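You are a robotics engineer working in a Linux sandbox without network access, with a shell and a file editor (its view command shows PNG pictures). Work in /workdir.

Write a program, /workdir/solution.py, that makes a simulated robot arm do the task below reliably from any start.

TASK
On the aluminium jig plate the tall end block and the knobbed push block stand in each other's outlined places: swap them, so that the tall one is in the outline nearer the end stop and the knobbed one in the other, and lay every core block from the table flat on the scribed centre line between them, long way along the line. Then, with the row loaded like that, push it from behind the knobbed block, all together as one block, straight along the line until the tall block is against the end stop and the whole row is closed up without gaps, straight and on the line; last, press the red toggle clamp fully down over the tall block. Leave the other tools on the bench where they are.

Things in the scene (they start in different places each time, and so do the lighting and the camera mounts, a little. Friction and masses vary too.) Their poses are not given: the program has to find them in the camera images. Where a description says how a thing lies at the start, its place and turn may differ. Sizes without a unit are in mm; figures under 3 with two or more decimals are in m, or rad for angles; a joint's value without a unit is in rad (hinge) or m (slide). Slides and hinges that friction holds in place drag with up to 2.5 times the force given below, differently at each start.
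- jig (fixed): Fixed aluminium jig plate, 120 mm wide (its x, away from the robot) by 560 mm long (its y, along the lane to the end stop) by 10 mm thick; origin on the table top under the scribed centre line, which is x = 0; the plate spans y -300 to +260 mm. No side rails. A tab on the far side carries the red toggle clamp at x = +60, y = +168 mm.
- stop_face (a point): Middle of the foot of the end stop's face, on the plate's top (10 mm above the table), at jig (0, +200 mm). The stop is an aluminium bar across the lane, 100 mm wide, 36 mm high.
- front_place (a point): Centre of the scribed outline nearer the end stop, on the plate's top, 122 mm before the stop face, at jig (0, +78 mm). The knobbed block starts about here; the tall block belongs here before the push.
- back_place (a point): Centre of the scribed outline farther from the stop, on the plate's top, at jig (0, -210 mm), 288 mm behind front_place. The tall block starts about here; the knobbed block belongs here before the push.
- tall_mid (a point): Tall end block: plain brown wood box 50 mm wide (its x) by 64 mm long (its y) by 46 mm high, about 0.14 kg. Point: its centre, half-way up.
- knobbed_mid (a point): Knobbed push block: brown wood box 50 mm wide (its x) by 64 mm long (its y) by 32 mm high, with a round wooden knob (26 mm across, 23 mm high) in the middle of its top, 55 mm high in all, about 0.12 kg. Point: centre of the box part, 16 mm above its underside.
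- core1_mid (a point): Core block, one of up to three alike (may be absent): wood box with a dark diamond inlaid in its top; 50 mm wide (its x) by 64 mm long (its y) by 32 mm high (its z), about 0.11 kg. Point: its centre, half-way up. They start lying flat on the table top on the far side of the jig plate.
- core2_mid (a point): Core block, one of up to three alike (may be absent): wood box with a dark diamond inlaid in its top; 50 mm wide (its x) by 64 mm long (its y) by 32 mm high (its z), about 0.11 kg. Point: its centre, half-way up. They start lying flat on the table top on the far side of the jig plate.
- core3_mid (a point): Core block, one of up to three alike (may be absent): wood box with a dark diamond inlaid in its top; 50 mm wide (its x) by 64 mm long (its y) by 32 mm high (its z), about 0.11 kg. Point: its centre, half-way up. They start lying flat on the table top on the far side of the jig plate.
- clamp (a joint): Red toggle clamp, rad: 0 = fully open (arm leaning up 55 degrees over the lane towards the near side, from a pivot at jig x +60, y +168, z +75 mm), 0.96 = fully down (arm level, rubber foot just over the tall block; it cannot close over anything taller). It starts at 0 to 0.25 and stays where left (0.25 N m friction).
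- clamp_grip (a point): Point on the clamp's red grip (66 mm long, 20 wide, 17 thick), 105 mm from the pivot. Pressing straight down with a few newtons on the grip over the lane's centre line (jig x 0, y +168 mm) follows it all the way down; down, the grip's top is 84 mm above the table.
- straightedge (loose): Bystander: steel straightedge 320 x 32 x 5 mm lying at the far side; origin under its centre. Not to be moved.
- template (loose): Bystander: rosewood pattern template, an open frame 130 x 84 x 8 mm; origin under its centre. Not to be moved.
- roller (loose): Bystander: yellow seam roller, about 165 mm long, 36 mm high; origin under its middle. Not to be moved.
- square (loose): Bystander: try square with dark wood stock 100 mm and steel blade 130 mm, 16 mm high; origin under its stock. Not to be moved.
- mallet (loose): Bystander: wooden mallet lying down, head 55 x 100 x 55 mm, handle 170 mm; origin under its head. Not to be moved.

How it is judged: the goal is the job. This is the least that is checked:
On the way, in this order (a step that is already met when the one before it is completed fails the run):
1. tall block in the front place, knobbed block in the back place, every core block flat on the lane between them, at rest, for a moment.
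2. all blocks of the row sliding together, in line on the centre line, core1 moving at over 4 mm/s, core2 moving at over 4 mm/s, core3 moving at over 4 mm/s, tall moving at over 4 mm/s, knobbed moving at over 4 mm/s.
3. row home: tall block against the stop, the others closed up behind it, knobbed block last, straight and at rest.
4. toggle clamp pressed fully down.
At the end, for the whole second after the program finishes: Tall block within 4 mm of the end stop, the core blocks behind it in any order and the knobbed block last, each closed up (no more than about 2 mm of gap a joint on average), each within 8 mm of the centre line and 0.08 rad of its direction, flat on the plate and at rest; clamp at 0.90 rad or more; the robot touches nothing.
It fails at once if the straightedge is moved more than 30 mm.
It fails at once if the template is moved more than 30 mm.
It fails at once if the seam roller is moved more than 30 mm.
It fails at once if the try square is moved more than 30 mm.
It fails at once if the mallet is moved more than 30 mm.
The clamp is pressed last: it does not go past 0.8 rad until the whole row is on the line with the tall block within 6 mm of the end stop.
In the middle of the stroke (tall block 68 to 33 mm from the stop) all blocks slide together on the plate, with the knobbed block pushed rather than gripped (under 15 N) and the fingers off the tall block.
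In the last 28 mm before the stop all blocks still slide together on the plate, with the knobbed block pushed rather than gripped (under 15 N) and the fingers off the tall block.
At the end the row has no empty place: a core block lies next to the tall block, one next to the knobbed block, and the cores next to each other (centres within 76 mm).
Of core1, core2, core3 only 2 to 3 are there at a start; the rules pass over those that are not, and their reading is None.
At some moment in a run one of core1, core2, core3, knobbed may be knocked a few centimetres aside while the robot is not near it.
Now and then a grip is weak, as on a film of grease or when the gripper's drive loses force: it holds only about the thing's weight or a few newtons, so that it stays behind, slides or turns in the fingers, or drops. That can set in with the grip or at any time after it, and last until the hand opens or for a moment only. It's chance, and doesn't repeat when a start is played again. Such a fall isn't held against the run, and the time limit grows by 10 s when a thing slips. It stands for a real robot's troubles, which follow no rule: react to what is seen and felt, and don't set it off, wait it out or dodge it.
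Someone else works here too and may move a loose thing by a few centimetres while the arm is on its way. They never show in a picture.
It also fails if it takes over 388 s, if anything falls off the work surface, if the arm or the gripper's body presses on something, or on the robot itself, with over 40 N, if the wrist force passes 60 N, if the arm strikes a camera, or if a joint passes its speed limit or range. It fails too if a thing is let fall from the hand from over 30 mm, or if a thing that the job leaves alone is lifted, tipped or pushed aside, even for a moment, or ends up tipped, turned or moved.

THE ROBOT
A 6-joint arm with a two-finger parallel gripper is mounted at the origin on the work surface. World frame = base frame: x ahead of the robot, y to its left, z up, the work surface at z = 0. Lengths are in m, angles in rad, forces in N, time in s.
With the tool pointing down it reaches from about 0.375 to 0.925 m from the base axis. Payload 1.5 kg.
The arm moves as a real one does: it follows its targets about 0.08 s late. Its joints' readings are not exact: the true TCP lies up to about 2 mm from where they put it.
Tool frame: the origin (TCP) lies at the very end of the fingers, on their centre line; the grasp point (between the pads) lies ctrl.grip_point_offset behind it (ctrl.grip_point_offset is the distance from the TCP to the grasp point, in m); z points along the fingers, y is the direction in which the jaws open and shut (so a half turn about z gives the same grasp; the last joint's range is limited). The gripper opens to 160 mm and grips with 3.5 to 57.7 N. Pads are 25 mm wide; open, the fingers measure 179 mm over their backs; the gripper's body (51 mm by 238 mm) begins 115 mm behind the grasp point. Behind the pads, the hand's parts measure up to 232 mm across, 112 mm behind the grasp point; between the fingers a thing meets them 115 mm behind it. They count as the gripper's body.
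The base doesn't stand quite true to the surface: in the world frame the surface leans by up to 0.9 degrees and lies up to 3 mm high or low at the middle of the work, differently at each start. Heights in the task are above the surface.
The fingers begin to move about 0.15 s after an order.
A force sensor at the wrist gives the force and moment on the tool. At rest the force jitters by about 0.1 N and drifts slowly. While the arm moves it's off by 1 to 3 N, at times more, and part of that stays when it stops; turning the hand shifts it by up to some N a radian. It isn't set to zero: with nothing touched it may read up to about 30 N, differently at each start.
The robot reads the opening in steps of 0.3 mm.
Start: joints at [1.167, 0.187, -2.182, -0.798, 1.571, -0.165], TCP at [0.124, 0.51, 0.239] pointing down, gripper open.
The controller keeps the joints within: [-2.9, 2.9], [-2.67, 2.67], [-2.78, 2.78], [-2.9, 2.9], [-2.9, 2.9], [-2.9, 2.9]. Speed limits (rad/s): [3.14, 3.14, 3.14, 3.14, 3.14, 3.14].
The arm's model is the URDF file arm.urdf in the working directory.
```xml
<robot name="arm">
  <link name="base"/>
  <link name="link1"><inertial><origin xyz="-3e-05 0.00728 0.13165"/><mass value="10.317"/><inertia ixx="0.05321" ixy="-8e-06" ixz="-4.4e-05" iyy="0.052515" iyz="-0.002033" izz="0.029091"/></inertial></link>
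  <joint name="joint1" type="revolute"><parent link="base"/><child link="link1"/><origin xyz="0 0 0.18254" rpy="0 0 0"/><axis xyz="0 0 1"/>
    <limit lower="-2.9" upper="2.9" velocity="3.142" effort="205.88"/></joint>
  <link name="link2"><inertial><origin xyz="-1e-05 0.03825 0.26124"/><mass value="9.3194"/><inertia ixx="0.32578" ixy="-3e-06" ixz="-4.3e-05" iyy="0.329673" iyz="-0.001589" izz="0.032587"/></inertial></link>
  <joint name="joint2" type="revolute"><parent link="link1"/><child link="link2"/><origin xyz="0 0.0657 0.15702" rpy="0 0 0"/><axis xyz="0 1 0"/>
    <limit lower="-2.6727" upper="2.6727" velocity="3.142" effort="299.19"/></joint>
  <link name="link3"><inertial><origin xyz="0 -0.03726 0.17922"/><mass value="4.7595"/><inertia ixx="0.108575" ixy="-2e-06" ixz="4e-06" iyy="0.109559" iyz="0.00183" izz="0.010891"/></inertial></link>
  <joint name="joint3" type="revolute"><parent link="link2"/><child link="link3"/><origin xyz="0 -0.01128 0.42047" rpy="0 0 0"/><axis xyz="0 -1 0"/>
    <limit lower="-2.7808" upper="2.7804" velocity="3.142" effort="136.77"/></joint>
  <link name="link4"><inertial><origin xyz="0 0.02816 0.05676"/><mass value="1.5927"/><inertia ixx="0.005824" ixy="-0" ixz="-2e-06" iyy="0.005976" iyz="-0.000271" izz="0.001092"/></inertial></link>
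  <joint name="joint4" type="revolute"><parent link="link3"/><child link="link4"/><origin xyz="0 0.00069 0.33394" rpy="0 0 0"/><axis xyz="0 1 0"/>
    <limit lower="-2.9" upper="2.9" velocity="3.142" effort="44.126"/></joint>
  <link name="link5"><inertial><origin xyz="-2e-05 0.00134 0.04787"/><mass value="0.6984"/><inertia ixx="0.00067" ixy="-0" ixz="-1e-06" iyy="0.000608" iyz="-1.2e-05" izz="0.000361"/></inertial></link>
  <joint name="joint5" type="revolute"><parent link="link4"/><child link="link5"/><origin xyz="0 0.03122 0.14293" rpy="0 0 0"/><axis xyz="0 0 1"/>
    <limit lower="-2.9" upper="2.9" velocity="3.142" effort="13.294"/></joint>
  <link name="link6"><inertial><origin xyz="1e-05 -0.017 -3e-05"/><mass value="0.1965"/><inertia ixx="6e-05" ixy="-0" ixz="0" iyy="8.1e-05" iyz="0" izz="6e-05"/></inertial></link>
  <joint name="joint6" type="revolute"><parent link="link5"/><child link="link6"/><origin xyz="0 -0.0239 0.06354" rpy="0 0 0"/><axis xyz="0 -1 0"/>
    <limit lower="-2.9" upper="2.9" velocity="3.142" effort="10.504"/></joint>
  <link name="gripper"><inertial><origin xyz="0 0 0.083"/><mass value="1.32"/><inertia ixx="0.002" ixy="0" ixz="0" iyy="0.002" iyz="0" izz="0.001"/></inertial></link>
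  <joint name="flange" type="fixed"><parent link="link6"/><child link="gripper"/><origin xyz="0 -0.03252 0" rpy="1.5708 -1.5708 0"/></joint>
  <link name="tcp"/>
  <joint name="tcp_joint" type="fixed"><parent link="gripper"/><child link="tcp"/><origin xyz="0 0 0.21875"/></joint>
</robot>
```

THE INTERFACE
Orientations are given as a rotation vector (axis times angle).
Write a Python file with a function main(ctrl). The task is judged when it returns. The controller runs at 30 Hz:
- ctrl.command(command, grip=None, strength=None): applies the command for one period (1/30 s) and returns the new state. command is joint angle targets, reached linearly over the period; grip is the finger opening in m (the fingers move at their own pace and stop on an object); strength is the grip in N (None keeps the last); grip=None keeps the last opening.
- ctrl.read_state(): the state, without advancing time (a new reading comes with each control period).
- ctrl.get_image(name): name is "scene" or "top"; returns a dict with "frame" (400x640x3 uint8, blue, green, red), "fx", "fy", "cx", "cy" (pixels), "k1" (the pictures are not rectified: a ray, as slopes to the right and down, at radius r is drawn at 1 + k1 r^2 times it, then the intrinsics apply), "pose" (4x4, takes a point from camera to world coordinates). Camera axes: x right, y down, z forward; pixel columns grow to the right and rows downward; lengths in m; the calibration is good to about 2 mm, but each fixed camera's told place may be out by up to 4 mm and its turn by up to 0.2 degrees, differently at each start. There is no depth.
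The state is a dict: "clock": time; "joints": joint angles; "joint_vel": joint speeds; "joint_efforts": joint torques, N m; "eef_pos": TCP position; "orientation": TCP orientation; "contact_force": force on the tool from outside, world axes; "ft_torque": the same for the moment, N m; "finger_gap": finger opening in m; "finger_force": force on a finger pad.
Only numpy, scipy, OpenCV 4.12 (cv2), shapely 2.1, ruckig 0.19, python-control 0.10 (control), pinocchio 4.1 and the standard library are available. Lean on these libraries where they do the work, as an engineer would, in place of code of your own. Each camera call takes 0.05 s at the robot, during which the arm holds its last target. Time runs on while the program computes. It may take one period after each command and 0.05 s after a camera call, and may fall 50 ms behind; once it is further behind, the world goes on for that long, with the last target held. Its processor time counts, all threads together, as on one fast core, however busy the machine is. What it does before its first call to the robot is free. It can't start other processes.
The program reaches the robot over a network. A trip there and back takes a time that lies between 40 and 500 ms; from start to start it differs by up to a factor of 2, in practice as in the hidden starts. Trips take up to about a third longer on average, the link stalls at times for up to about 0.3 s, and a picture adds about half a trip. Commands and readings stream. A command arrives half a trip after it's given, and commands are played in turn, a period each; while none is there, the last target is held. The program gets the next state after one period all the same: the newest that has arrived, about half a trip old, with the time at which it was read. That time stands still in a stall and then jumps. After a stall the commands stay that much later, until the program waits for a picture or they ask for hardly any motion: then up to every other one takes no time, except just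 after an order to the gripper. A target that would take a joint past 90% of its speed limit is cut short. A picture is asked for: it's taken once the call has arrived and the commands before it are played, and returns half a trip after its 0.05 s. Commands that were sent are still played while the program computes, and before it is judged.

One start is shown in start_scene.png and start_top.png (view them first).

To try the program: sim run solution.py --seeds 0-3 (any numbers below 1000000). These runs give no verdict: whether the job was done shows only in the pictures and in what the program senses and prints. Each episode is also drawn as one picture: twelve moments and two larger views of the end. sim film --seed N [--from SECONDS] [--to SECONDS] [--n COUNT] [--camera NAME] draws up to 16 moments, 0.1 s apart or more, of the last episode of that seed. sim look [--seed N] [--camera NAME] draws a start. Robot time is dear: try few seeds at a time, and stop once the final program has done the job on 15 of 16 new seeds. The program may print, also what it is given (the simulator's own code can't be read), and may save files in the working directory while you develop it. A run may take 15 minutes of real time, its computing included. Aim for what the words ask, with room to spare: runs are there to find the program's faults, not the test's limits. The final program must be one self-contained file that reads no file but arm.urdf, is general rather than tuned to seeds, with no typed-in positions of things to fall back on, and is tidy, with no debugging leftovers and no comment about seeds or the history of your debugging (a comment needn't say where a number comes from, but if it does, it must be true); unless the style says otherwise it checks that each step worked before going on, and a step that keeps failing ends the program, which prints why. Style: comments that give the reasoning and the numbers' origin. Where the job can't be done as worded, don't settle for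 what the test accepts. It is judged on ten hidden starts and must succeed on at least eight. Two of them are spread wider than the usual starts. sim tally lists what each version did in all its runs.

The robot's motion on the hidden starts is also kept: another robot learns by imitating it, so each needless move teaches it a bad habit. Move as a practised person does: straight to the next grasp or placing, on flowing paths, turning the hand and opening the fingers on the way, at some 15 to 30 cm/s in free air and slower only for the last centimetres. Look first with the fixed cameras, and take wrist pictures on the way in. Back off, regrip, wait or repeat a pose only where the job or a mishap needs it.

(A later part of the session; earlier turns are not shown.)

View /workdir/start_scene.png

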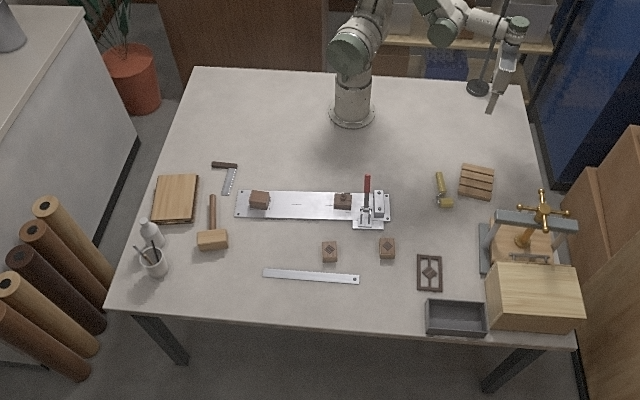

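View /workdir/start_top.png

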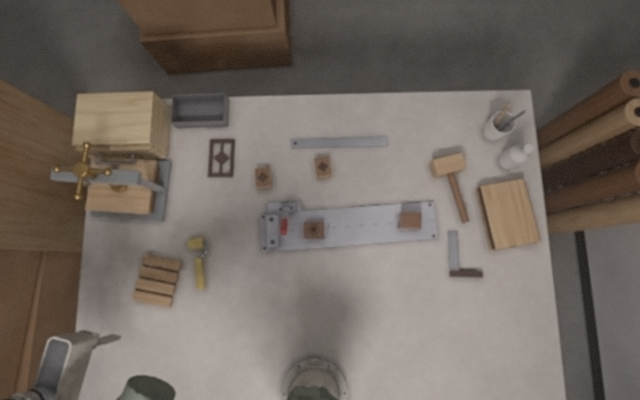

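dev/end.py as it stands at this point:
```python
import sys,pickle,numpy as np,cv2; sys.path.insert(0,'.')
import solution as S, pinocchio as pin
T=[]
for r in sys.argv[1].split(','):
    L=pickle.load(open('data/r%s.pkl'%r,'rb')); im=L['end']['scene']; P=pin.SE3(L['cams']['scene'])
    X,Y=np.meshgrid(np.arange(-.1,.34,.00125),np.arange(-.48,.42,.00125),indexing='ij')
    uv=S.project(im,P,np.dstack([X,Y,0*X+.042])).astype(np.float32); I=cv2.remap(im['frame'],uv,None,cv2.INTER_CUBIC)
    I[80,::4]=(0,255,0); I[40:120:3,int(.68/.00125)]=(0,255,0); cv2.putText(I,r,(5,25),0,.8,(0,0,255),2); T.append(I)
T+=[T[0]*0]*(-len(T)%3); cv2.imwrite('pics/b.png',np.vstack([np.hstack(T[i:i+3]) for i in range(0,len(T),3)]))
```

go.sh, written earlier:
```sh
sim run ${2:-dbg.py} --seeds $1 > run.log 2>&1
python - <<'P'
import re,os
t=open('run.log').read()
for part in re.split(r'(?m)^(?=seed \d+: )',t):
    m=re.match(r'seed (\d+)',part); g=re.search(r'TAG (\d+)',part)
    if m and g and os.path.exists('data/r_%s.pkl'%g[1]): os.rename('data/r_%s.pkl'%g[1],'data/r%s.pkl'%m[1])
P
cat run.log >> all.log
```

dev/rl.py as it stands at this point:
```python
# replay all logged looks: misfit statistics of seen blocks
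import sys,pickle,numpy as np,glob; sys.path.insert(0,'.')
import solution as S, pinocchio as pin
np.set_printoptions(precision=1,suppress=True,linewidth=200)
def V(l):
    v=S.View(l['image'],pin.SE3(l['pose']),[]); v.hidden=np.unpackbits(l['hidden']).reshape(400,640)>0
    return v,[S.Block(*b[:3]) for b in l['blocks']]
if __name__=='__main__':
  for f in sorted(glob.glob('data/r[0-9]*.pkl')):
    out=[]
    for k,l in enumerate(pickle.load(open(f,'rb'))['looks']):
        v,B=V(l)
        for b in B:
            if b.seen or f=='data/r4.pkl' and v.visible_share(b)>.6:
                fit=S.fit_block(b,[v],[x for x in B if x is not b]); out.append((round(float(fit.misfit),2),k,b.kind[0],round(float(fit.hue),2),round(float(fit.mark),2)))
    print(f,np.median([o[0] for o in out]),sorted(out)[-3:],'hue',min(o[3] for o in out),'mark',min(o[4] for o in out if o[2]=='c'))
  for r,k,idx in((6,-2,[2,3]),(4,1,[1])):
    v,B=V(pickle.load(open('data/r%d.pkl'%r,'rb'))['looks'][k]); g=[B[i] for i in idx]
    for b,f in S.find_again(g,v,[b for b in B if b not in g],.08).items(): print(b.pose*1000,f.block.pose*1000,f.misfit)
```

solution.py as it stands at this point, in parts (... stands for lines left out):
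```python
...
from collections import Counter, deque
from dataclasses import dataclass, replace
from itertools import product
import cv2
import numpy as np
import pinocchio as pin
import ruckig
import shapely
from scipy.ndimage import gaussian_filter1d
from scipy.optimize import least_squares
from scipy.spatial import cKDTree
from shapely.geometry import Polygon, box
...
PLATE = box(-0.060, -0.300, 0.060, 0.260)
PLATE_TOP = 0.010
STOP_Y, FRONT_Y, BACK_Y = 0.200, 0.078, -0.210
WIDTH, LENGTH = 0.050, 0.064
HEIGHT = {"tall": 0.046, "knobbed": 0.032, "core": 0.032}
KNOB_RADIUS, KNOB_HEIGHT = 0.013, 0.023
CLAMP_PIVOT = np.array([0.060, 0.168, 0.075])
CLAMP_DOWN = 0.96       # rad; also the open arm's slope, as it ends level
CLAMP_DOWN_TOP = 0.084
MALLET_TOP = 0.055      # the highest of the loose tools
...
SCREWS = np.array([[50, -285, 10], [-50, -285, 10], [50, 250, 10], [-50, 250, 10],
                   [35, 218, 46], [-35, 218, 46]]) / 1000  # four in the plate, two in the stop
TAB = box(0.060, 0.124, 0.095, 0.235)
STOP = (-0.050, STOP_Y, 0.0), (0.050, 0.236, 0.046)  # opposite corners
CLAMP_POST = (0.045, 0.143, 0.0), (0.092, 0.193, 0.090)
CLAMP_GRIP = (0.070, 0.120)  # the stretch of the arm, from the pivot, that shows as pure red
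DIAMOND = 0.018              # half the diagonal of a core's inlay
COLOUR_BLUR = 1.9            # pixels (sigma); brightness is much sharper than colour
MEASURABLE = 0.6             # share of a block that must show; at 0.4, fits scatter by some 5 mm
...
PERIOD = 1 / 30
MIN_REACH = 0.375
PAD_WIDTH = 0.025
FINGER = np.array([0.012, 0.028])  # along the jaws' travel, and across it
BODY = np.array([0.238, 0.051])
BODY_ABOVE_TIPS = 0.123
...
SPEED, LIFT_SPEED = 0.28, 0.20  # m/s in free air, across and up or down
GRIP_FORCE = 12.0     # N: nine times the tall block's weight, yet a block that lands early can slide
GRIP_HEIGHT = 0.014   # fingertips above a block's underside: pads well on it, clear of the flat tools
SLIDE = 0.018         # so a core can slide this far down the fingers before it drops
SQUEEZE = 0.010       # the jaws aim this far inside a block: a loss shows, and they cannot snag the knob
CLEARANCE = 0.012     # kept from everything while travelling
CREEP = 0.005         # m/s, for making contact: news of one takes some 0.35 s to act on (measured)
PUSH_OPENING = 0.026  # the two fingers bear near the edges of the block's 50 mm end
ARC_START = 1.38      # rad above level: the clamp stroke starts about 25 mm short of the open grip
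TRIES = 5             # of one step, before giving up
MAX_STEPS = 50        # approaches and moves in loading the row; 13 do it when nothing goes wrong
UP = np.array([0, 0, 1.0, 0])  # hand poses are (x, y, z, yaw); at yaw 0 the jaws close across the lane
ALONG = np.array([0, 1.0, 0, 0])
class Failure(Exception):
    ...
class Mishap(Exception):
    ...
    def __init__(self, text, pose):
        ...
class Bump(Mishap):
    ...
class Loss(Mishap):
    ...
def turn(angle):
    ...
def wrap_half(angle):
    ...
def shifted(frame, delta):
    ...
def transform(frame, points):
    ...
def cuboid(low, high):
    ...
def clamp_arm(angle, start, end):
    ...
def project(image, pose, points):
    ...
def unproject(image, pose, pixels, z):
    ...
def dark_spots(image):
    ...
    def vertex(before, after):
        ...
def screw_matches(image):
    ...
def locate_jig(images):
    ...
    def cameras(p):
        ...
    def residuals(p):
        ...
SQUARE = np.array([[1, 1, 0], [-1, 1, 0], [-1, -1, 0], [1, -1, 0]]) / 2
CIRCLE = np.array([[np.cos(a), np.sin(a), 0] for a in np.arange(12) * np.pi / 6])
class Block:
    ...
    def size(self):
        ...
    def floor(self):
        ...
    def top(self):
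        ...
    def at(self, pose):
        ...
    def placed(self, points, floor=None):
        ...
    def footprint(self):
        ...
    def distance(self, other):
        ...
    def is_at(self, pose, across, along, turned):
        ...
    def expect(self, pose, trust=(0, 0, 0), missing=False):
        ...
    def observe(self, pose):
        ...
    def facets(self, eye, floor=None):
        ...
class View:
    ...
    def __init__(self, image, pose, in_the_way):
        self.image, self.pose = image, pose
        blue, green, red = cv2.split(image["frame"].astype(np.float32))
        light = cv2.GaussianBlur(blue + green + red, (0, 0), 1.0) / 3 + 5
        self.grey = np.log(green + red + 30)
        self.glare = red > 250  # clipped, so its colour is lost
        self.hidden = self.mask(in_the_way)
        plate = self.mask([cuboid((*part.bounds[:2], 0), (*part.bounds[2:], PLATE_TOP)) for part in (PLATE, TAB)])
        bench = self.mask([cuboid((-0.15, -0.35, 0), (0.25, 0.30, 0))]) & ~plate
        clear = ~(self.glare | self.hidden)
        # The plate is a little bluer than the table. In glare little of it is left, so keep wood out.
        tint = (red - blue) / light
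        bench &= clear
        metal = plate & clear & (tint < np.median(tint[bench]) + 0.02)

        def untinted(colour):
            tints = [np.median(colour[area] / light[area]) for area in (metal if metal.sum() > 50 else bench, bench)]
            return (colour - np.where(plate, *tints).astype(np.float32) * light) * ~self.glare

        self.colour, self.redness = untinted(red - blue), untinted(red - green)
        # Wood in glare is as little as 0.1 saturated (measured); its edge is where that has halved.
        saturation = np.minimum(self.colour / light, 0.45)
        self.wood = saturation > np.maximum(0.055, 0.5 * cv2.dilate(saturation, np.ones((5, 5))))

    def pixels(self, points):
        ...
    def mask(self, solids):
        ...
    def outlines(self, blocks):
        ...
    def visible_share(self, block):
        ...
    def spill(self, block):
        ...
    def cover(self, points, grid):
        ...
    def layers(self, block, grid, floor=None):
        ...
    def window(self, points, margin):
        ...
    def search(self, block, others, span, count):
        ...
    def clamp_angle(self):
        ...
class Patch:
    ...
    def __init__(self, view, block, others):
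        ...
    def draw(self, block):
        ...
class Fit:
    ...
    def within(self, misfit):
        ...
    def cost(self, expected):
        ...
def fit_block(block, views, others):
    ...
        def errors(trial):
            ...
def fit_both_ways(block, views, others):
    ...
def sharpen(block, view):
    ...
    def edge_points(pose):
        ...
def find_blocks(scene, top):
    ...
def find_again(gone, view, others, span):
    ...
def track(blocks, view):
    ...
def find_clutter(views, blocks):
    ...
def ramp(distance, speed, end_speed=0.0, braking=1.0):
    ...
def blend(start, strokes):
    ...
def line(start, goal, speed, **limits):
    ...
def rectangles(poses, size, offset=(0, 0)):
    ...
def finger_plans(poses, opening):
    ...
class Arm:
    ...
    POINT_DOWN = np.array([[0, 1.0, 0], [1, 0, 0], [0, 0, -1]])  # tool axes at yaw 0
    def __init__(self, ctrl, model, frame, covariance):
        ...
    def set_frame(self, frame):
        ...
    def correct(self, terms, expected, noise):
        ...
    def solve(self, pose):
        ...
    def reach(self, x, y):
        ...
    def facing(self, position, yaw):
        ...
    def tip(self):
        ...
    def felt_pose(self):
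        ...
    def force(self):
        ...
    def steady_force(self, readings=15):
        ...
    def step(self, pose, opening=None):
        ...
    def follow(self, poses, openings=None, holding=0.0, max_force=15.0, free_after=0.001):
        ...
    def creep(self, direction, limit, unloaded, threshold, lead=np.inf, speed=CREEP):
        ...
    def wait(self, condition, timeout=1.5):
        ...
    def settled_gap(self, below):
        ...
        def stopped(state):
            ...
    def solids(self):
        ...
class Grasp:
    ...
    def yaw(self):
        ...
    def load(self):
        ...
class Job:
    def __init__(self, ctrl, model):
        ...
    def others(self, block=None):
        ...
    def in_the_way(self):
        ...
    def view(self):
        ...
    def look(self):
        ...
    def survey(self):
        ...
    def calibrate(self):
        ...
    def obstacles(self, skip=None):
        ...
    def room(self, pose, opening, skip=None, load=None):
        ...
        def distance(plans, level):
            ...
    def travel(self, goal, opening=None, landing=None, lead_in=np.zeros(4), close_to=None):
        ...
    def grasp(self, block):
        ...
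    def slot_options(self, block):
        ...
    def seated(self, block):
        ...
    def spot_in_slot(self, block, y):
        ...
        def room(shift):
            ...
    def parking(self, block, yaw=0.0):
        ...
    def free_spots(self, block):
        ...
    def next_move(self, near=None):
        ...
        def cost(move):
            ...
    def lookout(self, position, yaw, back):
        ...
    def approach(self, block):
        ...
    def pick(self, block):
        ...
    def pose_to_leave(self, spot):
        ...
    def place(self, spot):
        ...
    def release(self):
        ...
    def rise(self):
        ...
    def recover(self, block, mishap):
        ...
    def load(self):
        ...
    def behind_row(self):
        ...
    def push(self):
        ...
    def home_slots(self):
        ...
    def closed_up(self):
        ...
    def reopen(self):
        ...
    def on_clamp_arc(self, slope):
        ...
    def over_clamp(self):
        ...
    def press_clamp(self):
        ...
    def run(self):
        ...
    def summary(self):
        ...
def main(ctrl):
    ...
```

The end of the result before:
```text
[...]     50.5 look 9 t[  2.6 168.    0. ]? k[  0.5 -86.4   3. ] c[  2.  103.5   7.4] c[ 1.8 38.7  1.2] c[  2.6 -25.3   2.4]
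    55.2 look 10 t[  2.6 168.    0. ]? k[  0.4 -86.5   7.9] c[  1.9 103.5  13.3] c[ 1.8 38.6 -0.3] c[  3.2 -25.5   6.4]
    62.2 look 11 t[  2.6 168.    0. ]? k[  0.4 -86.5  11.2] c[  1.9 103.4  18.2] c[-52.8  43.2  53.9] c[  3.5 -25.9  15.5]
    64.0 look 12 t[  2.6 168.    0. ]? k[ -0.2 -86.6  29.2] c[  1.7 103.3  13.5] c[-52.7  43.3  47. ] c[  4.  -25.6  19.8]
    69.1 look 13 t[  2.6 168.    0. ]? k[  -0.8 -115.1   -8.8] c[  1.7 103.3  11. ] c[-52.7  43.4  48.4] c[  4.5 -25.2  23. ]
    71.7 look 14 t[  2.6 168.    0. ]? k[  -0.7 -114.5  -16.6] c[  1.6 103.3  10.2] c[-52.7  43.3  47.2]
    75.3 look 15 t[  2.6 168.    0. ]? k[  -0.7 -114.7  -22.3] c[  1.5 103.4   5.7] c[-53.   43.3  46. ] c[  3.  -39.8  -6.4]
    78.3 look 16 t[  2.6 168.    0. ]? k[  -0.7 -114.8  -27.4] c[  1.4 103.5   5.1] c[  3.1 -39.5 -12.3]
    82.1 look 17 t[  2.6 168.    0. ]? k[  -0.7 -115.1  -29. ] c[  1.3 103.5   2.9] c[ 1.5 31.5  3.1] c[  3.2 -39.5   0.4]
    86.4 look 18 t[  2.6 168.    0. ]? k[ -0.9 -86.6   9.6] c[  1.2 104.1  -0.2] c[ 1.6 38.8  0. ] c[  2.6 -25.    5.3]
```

```bash
cd /workdir && grep -v "look [0-9]" run.log | cut -c1-250; python dev/end.py 107
```

```text
seed 107: ran (88.52 s, 1.65 s of it while the program computed)
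  peaks (forces smoothed over 0.04 s; joint_speed as a share of its limit): {'wrist_N': 35.17, 'joint_speed': 0.6}; upsets: ['core2 knocked at 51.3 s']
  printed:
    clamp: down, seen at 0.94 rad
    provoked
    core block: found 55 mm from where it should be
    only 2 of 5 blocks are home; loading the rest again
    done: 5 blocks home, out by at most 2.6 mm across the line, 1.4 mm along it and 0.010 rad
    TAG 3672239
seed 107 drawn, picture: /workdir/pics/film_144_107.png
1 run
```

View /workdir/pics/b.png

```bash
cd /workdir && sim film --seed 107 --from 50.8 --to 53.2 --n 6 --camera scene
```

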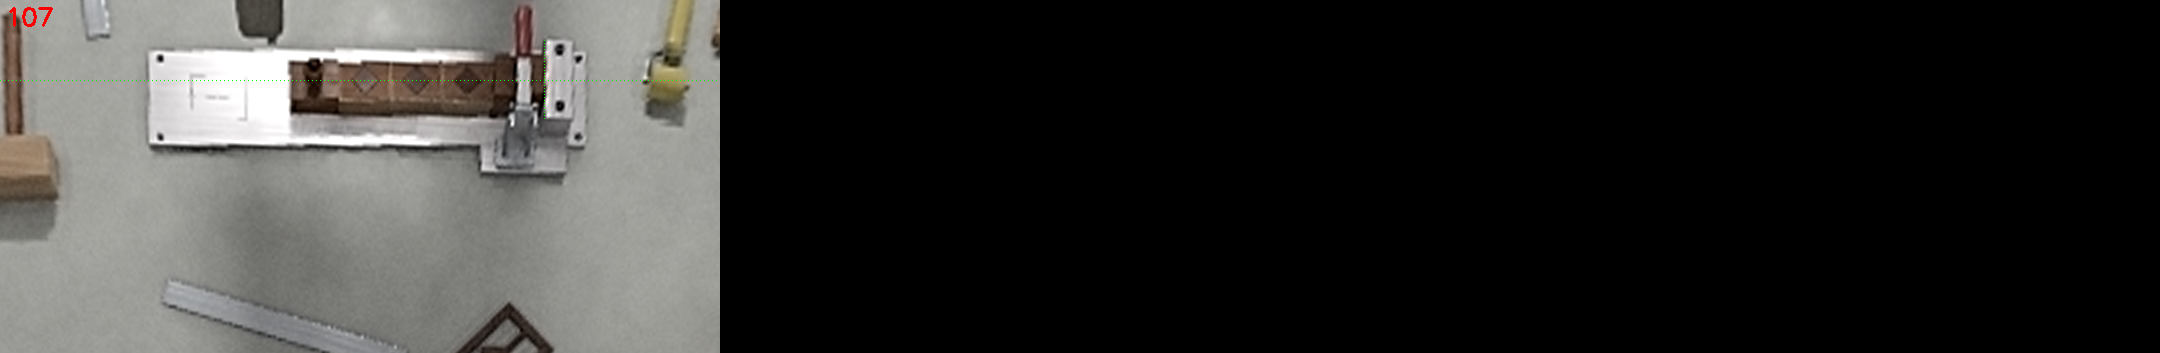

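```text
picture: /workdir/pics/part_2_107.png
```

```bash
cd /workdir && md5sum solution.py && sim run solution.py --seeds 200-203 2>&1 | tee final.log | cut -c1-260
```

```text
99310387dfc6a5f0d8083103ff1abb25  solution.py
seed 200: ran (52.36 s, 0.62 s of it while the program computed)
  peaks (forces smoothed over 0.04 s; joint_speed as a share of its limit): {'wrist_N': 34.05, 'joint_speed': 0.66}
  printed:
    clamp: down, seen at 0.94 rad
    done: 4 blocks home, out by at most 3.2 mm across the line, 1.3 mm along it and 0.021 rad
seed 201: ran (60.43 s, 0.97 s of it while the program computed)
  peaks (forces smoothed over 0.04 s; joint_speed as a share of its limit): {'wrist_N': 37.7, 'joint_speed': 0.67}; upsets: ['core3 knocked at 10.8 s']
  printed:
    knobbed block: it slipped out of the fingers
    core block: found 41 mm from where it should be
    clamp: down, seen at 0.94 rad
    done: 4 blocks home, out by at most 2.9 mm across the line, 1.0 mm along it and 0.006 rad
seed 202: ran (51.63 s, 0.81 s of it while the program computed)
  peaks (forces smoothed over 0.04 s; joint_speed as a share of its limit): {'wrist_N': 34.87, 'joint_speed': 0.66}; upsets: ['core2 knocked at 44.7 s']
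  printed:
    clamp: down, seen at 0.94 rad
    done: 4 blocks home, out by at most 1.8 mm across the line, 1.1 mm along it and 0.007 rad
seed 203: ran (27.1 s, 1.11 s of it while the program computed)
  peaks (forces smoothed over 0.04 s; joint_speed as a share of its limit): {'wrist_N': 15.18, 'joint_speed': 0.51}; upsets: ['core1 was moved 23 mm at 6.9 s', 'knobbed knocked at 22.8 s']
  printed:
    core block: found 23 mm from where it should be
    stopped: the knobbed block cannot be found lying flat
seed 200 drawn, picture: /workdir/pics/film_148_200.png
seed 201 drawn, picture: /workdir/pics/film_148_201.png
seed 202 drawn, picture: /workdir/pics/film_148_202.png
seed 203 drawn, picture: /workdir/pics/film_148_203.png
4 run
```

View /workdir/pics/film_148_203.png

View /workdir/pics/film_148_201.png

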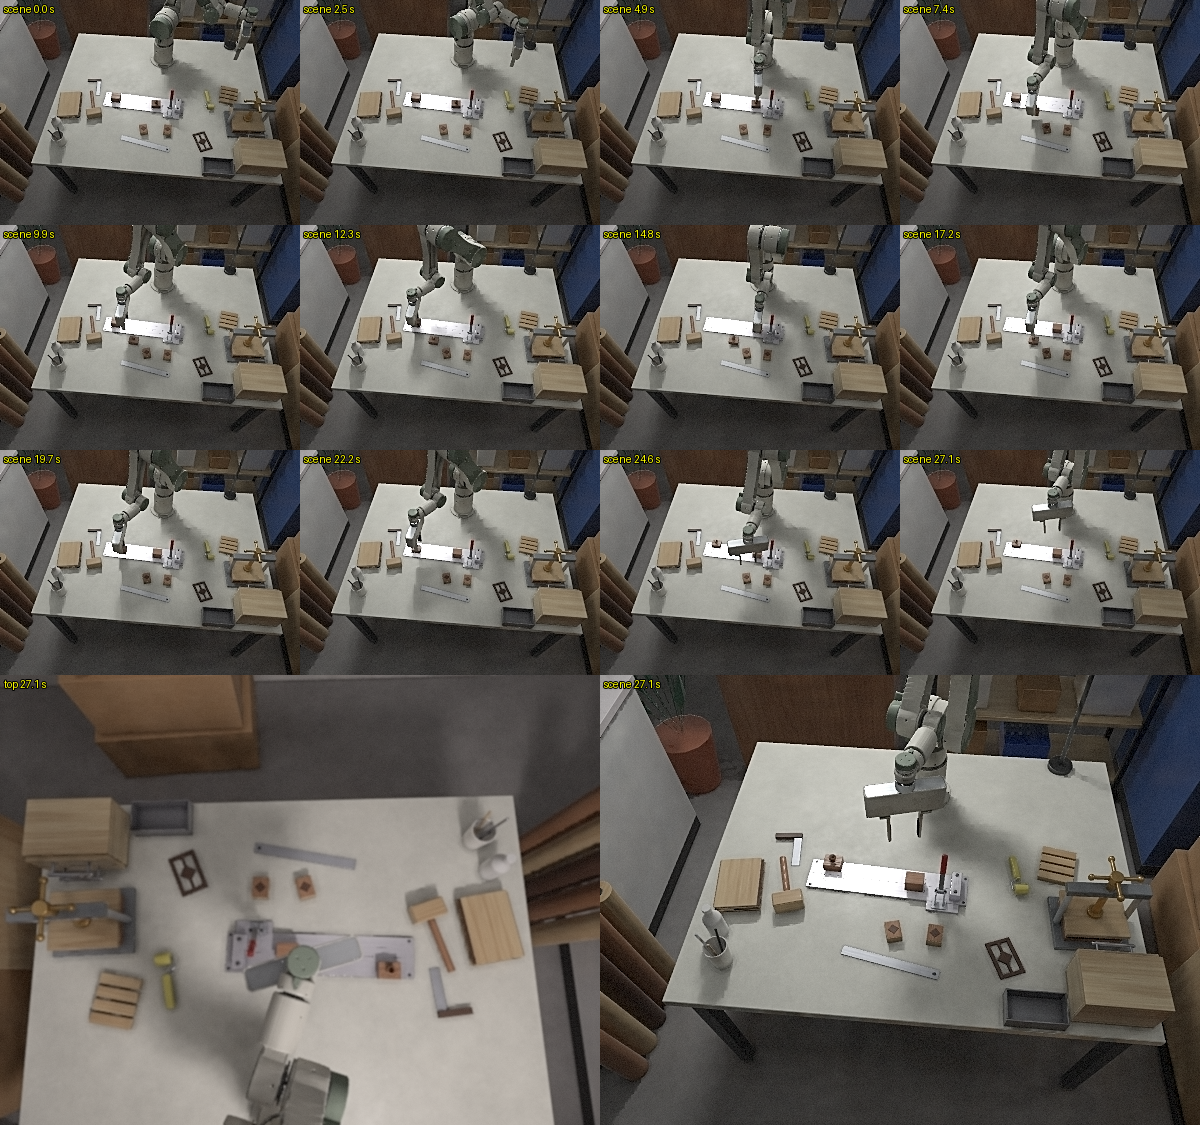

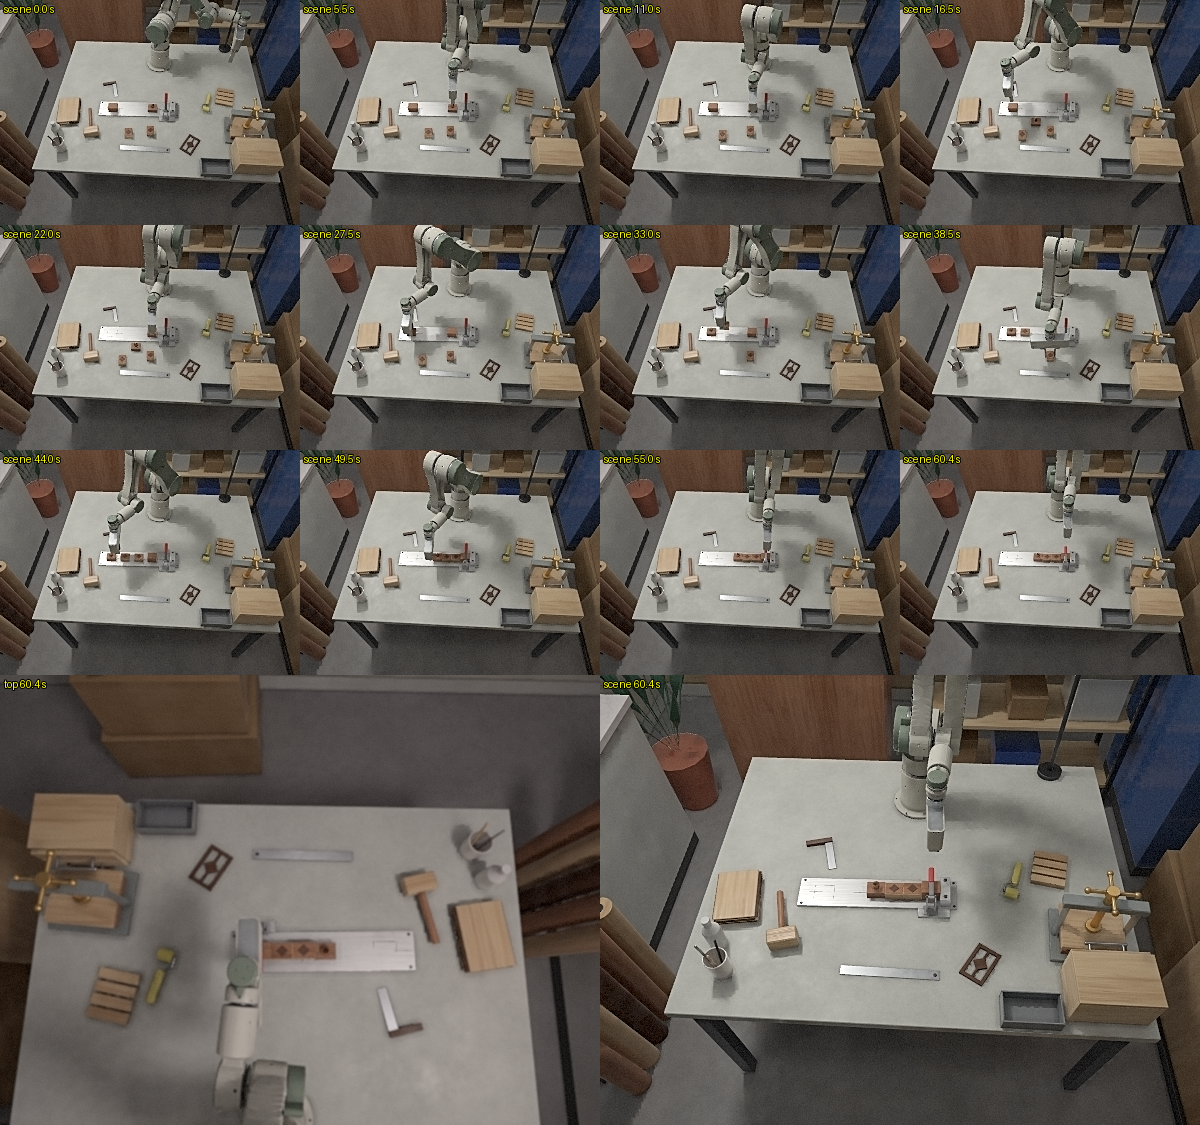

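```bash
cd /workdir && bash go.sh 203; cut -c1-200 run.log; cat dev/pl.py | tail -25
```

```text
seed 203: ran (27.98 s, 1.57 s of it while the program computed)
  peaks (forces smoothed over 0.04 s; joint_speed as a share of its limit): {'wrist_N': 14.26, 'joint_speed': 0.51}; upsets: ['core1 was moved 23 mm at 7.2 s', 'knobbed knocked at 23.0 s']
  printed:
    4.8 look 0 t[  -5.2 -213.8   -0.1] k[  5.6  67.1 152.7] c[ 194.2  165.9 1551.9] c[  211.8    10.3 -1268. ]
    core block: found 23 mm from where it should be
    11.0 look 1 t[  -5.1 -214.1   -9.3] k[112.3 -69.9  -7.8] c[ 194.3  166.  1550.4] c[  199.9    30.  -1247.8]
    17.4 look 2 t[ 2.8 75.6 -1. ] k[112.2 -69.6  -9.3] c[ 194.4  166.  1549.8] c[  199.8    29.9 -1249.1]
    23.9 look 3 t[ 2.8 75.6 -1. ]? k[   0. -210.    0.]? c[ 194.4  166.  1547.4] c[  199.8    29.9 -1255.5]
    26.0 look 4 t[ 2.8 75.6 -0.9] k[   0. -210.    0.]? c[ 194.4  166.  1547.1] c[  199.9    29.9 -1256.5]
    stopped: the knobbed block cannot be found lying flat
    TAG 3909662
seed 203 drawn, picture: /workdir/pics/film_149_203.png
1 run
import sys,pickle,numpy as np,cv2; sys.path.insert(0,'.')
import solution as S, pinocchio as pin
import matplotlib; matplotlib.use('Agg'); import matplotlib.pyplot as plt
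L=pickle.load(open('data/r%s.pkl'%sys.argv[1],'rb')); st=L['steps']; g=lambda i:np.array([s[i] for s in st]); t=g(5)
f,a=plt.subplots(6,1,figsize=(18,14))
a[0].plot(t,g(0)[:,:3]); a[1].plot(t[1:],np.linalg.norm(np.diff(g(0)[:,:3],axis=0),axis=1)*30); a[1].plot(t[1:],abs(np.diff(g(0)[:,3]))*3); a[2].plot(t,g(2)-g(2)[0]); a[3].plot(t,g(3)*1000,t,g(4))
a[4].plot(g(1)[:,1],g(1)[:,2],'.-',ms=2); a[5].plot(g(1)[:,1],g(1)[:,0],'.-',ms=2)
for x in a:x.grid()
if len(sys.argv)>3:
    for x in a[:4]: x.set_xlim(float(sys.argv[2]),float(sys.argv[3]))
plt.tight_layout(); plt.savefig('pics/a.png',dpi=90)
T=[]
for k,l in enumerate(L['looks']):
    v=S.View(l['image'],pin.SE3(l['pose']),[]); c=v.pixels(np.array([.05,0,0])).astype(int); o=c-[95,55]; Z=2.6
    I=l['image']['frame'].copy(); h=np.unpackbits(l['hidden']).reshape(400,640)>0; I[h,0]=np.minimum(I[h,0].astype(int)+50,255)
    I=cv2.resize(I[o[1]:o[1]+120,o[0]:o[0]+190],None,fx=Z,fy=Z,interpolation=cv2.INTER_CUBIC)
    for kind,p,seen,size in l['blocks']:
        b=S.Block(kind,p)
        if hasattr(b,'lie') : b=S.Block(kind,p,size=size)
        face=b.facets(v.pose.translation)[0][0]
        cv2.polylines(I,[((v.pixels(face)-o+.5)*Z*16-8).astype(np.int32)],True,(0,255,0) if seen else (0,0,255),1,cv2.LINE_AA,4)
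    cv2.putText(I,'%d %.1f'%(k,l['t']),(5,20),0,.6,(0,255,255),2); T.append(I)
T+=[T[0]*0]*(-len(T)%4); cv2.imwrite('pics/b.png',np.vstack([np.hstack(T[i:i+4]) for i in range(0,len(T),4)]))
```

```bash
cd /workdir && cat > dev/q.py <<'P'
exec(open('dev/rl.py').read().split("if __name__")[0])
import cv2
L=pickle.load(open('data/r203.pkl','rb'))['looks']; T=[]
for k in (3,4):
    v,B=V(L[k]); b=B[1]; known=[x for x in B if x is not b]
    for p in v.search(b,known,(.08,.08),2):
        for f in S.fit_both_ways(b.at(p),[v],known): print(k,p*1000,f.block.pose*1000,f.misfit,f.mark,f.hue)
    c=v.pixels(np.array([-.03,-.21,0.03])).astype(int); sl=np.s_[c[1]-22:c[1]+22,c[0]-25:c[0]+25]
    g=lambda a:cv2.cvtColor(np.clip(a,0,255).astype(np.uint8),cv2.COLOR_GRAY2BGR)
    T.append(np.hstack([v.image['frame'][sl],g(v.colour[sl]*3+40),g(v.wood[sl]*255),g(v.glare[sl]*255)]))
cv2.imwrite('pics/b.png',cv2.resize(np.vstack(T),None,fx=8,fy=8,interpolation=cv2.INTER_NEAREST))
P
OMP_NUM_THREADS=1 python dev/q.py
```

View /workdir/pics/b.png

```text
3 [ -40.2 -218.4  523.6] [ -40.  -219.9  136.6] 0.3771877801059219 -0.026991342748753373 0.6449264883995056
3 [ -40.2 -218.4  523.6] [ -38.4 -221.1 -713.5] 0.4979380036388241 0.19537045343112672 0.6338635087013245
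4 [ -44.8 -219.4  261.8] [ -43.4 -220.3   96.5] 0.33222342604552046 0.2632585269343172 0.6378968954086304
4 [ -44.8 -219.4  261.8] [ -38.6 -221.5 -857.9] 0.5005042594100911 0.20752379843735658 0.6281342506408691
```

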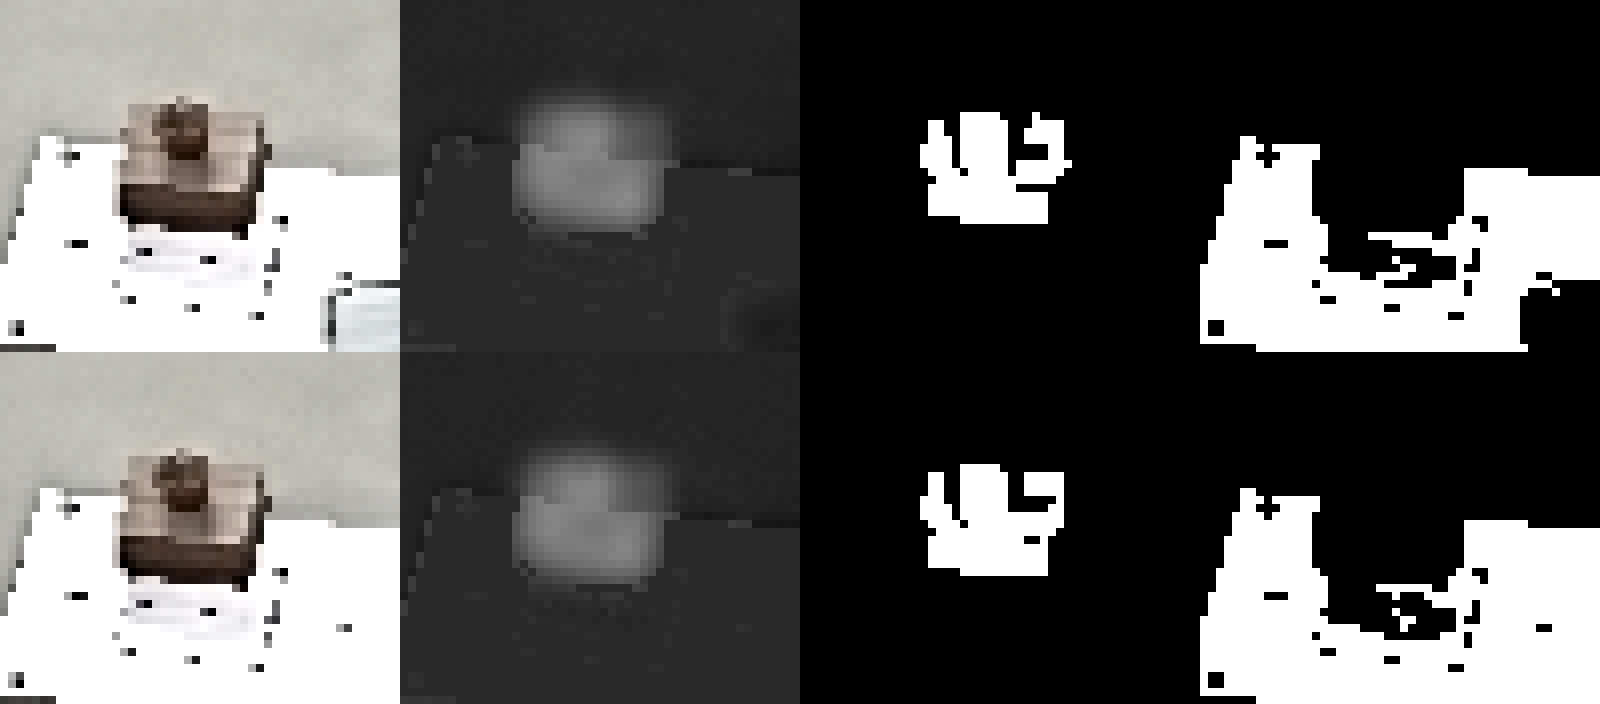

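```bash
cd /workdir && cat dev/t5.py; cat > dev/m1.py <<'P'
# single-view misfits on all logged looks and all stored starts
exec(open('dev/rl.py').read().split("if __name__")[0])
R={'tall':[],'knobbed':[],'core':[]}
for f in sorted(glob.glob('data/r[0-9]*.pkl')):
    for k,l in enumerate(pickle.load(open(f,'rb'))['looks']):
        v,B=V(l)
        for b in B:
            if b.seen and v.visible_share(b)>.6:
                fit=S.fit_block(b,[v],[x for x in B if x is not b]); R[b.kind].append((round(float(fit.misfit),2),f[6:-4],k))
for k,r in R.items(): print(k,len(r),np.percentile([x[0] for x in r],[50,90,99]).round(2).tolist(),sorted(r)[-6:])
P
OMP_NUM_THREADS=1 python dev/m1.py
```

```text
import sys,time; sys.path.insert(0,'.')
import solution as S, pickle,glob,numpy as np,cv2, pinocchio as pin
np.set_printoptions(precision=1,suppress=True,linewidth=200)
class C:
    def __init__(s,d): s.d=d
    def get_image(s,n): return s.d[n]
    def read_state(s): return s.d['state']
M=pin.buildModelFromUrdf('arm.urdf'); cand=[]; T=[];N=[];PX=[]; TR=[];FA=[];JP=[];CP=[]
S.DEBUG=lambda *a: (setattr(a[1],'spill',a[2]),cand.append(a[1])) if a[0]=='cand' else None
for f in sorted(glob.glob('data/s*.pkl')):
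    d=pickle.load(open(f,'rb')); n=len(cand)
    try: j=S.Job(C(d),M)
    except S.Failure as e: print(f,e,[(c.block.pose*1000,round(c.misfit,2)) for c in cand[n:]]); continue
    for c in cand[n:]:
        (TR if any(c.block.distance(b)<.02 for b in j.cores) else FA).append((round(float(c.misfit),3),round(float(c.mark),2),round(float(c.hue),2),round(float(c.spill),2),f[6:8],tuple((c.block.pose[:2]*1000).astype(int).tolist())))
    N.append(len(j.cores));PX.append((round(j.arm.frame.translation[0]*1000),round(j.arm.frame.translation[1]*1000),f[6:8]));JP.append(np.r_[j.arm.frame.translation,pin.log3(j.arm.frame.rotation)]); CP+=[b.pose for b in j.cores]
    v=S.View(d['scene'],j.cameras['scene'],[]); I=d['scene']['frame'].copy()
    for b in j.blocks: cv2.polylines(I,[v.pixels(b.facets(v.pose.translation)[0][0]).round().astype(np.int32)],True,(0,255,0))
    o=v.pixels(np.array([.12,0,0])).astype(int)-[120,55]; I=I[o[1]:o[1]+110,o[0]:o[0]+240].copy(); cv2.putText(I,f[6:8],(2,12),0,.45,(0,0,255)); T.append(I)
    pl=min(j.grasp(b).play for b in j.blocks); j2=j.behind_row() if 0 else None
    r=j.room(np.array([0,-.2615,.02,0]),.026,j.tall)
    if pl<.008 or r<.015: print(f,'play',pl,'push room',r)
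print('true worst',sorted(TR)[-6:]); print('mark',sorted(TR,key=lambda t:t[1])[:3],'hue',sorted(TR,key=lambda t:abs(t[2]))[-3:]); print('spill',sorted(TR,key=lambda t:t[3])[-6:],sorted([t for t in FA if t[0]<.3],key=lambda t:t[3])[:8],min(t[2] for t in TR),sep='\n');print('false best',*sorted(FA)[:14],sep='\n')
print(np.min(JP,0)*1000,np.max(JP,0)*1000,np.min(CP,0)*1000,np.max(CP,0)*1000)
T+=[T[0]*0]*(-len(T)%8); cv2.imwrite('pics/b.png',np.vstack([np.hstack(T[i:i+8]) for i in range(0,len(T),8)]))
print(''.join(map(str,N)),sum(N));print(sorted(PX)[:6],sorted(PX)[-3:])
tall 323 [0.05, 0.1, 0.18] [(0.17, '203', 0), (0.17, '81', 2), (0.18, '81', 0), (0.19, '81', 1), (0.2, '203', 1), (0.21, '4', 2)]
knobbed 409 [0.07, 0.12, 0.22] [(0.22, '107', 16), (0.22, '107', 17), (0.23, '26', 0), (0.25, '107', 14), (0.27, '4', 5), (0.29, '18', 2)]
core 1011 [0.05, 0.08, 0.14] [(0.15, '106', 11), (0.15, '107', 15), (0.16, '26', 9), (0.17, '107', 16), (0.17, '66', 10), (0.2, '107', 5)]
```

```bash
cd /workdir && cat > dev/m2.py <<'P'
# stored starts: detection, then pretend each block was knocked (shift its expected pose) and re-find it in the scene view alone
import sys; sys.path.insert(0,'.')
import solution as S, pickle,glob,numpy as np, pinocchio as pin, copy
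from multiprocessing import Pool
class C:
    def __init__(s,d): s.d=d
    def get_image(s,n): return s.d[n]
    def read_state(s): return s.d['state']
M=pin.buildModelFromUrdf('arm.urdf')
def one(f):
    d=pickle.load(open(f,'rb')); rng=np.random.default_rng(int(f[6:8])); out=[]
    try: j=S.Job(C(d),M)
    except S.Failure as e: return f,str(e),[]
    v=j.view()
    for i,b in enumerate(j.blocks):
        m=S.fit_block(b,[v],j.others(b)).misfit
        B=copy.deepcopy(j.blocks); a=rng.uniform(0,6.28); B[i].pose=B[i].pose+[.04*np.cos(a),.04*np.sin(a),rng.normal()*.3]
        S.track(B,v); e=B[i].pose-b.pose
        out.append((b.kind,round(float(m),2),f[6:8],B[i].missing,round(float(np.hypot(*e[:2]))*1000,1),round(abs(float(S.wrap_half(e[2]))),2)))
    return f,len(j.cores),out
if __name__=='__main__':
    R=Pool(4).map(one,sorted(glob.glob('data/s*.pkl')))
    print([r[:2] for r in R if isinstance(r[1],str)],sum(r[1] for r in R if not isinstance(r[1],str)))
    A=sum((r[2] for r in R),[])
    for k in S.HEIGHT:
        r=[a for a in A if a[0]==k]; print(k,np.percentile([x[1] for x in r],[50,90,99]).round(2).tolist(),[x[1:3] for x in sorted(r)[-5:]])
    print('bad',[a for a in A if a[3] or a[4]>4 or a[5]>.12])
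P
nproc; OMP_NUM_THREADS=1 python dev/m2.py
python - <<'P'
exec(open('dev/ed.py').read())
rep('''        # Wood in glare is as little as 0.1 saturated (measured); its edge is where that has halved.
        saturation = np.minimum(self.colour / light, 0.45)
        self.wood = saturation > np.maximum(0.055, 0.5 * cv2.dilate(saturation, np.ones((5, 5))))
''','''        # Wood in glare is as little as 0.1 saturated (measured). Its edge is where both saturation
        # and colour have halved: a shaded side keeps only the first, a top in glare only the second.
        saturation = np.minimum(self.colour / light, 0.45)
        keeps = [level > 0.5 * cv2.dilate(level, np.ones((5, 5))) for level in (saturation, self.colour)]
        self.wood = (saturation > 0.055) & (keeps[0] | keeps[1])
''')
save()
P
echo AFTER; OMP_NUM_THREADS=1 python dev/m2.py;  OMP_NUM_THREADS=1 python dev/m1.py; OMP_NUM_THREADS=1 python dev/q.py
```

```text
4
[] 241
tall [0.05, 0.08, 0.15] [(0.1, '62'), (0.11, '26'), (0.12, '04'), (0.15, '11'), (0.18, '81')]
knobbed [0.06, 0.11, 0.13] [(0.12, '62'), (0.12, '94'), (0.13, '18'), (0.13, '83'), (0.22, '26')]
core [0.04, 0.06, 0.1] [(0.08, '81'), (0.09, '26'), (0.1, '03'), (0.1, '57'), (0.14, '83')]
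bad [('tall', 0.03, '03', False, 4.3, 0.01)]
AFTER
[] 241
tall [0.05, 0.07, 0.13] [(0.08, '48'), (0.1, '26'), (0.11, '04'), (0.13, '11'), (0.15, '81')]
knobbed [0.06, 0.08, 0.11] [(0.09, '81'), (0.09, '83'), (0.1, '04'), (0.11, '18'), (0.11, '50')]
core [0.04, 0.05, 0.08] [(0.07, '26'), (0.07, '81'), (0.08, '18'), (0.08, '46'), (0.09, '83')]
bad [('tall', 0.03, '03', False, 4.3, 0.01), ('tall', 0.06, '75', False, 4.3, 0.0)]
tall 323 [0.05, 0.08, 0.15] [(0.12, '11', 1), (0.13, '11', 0), (0.16, '4', 2), (0.16, '81', 2), (0.17, '81', 1), (0.18, '81', 0)]
knobbed 409 [0.06, 0.1, 0.18] [(0.17, '31', 10), (0.18, '4', 3), (0.18, '4', 4), (0.19, '31', 3), (0.27, '4', 5), (0.29, '18', 2)]
core 1011 [0.04, 0.07, 0.09] [(0.1, '81', 3), (0.11, '66', 10), (0.11, '81', 8), (0.12, '4', 12), (0.12, '4', 13), (0.15, '106', 11)]
3 [ -40.2 -218.4 -261.8] [ -39.8 -219.6   92.8] 0.16126378564635366 -0.04385781534226314 0.6448315978050232
3 [ -40.2 -218.4 -261.8] [ -33.4 -223.5 1247. ] 0.3680196156365401 -0.07789965813338662 0.6377025246620178
4 [ -44.3 -223.1 -261.8] [ -41.1 -219.7   86.5] 0.1388406367794596 0.033202090936023686 0.6386523246765137
4 [ -44.3 -223.1 -261.8] [ -33.1 -223.1 1309. ] 0.357897595967946 -0.10341636850486491 0.6288225054740906
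```

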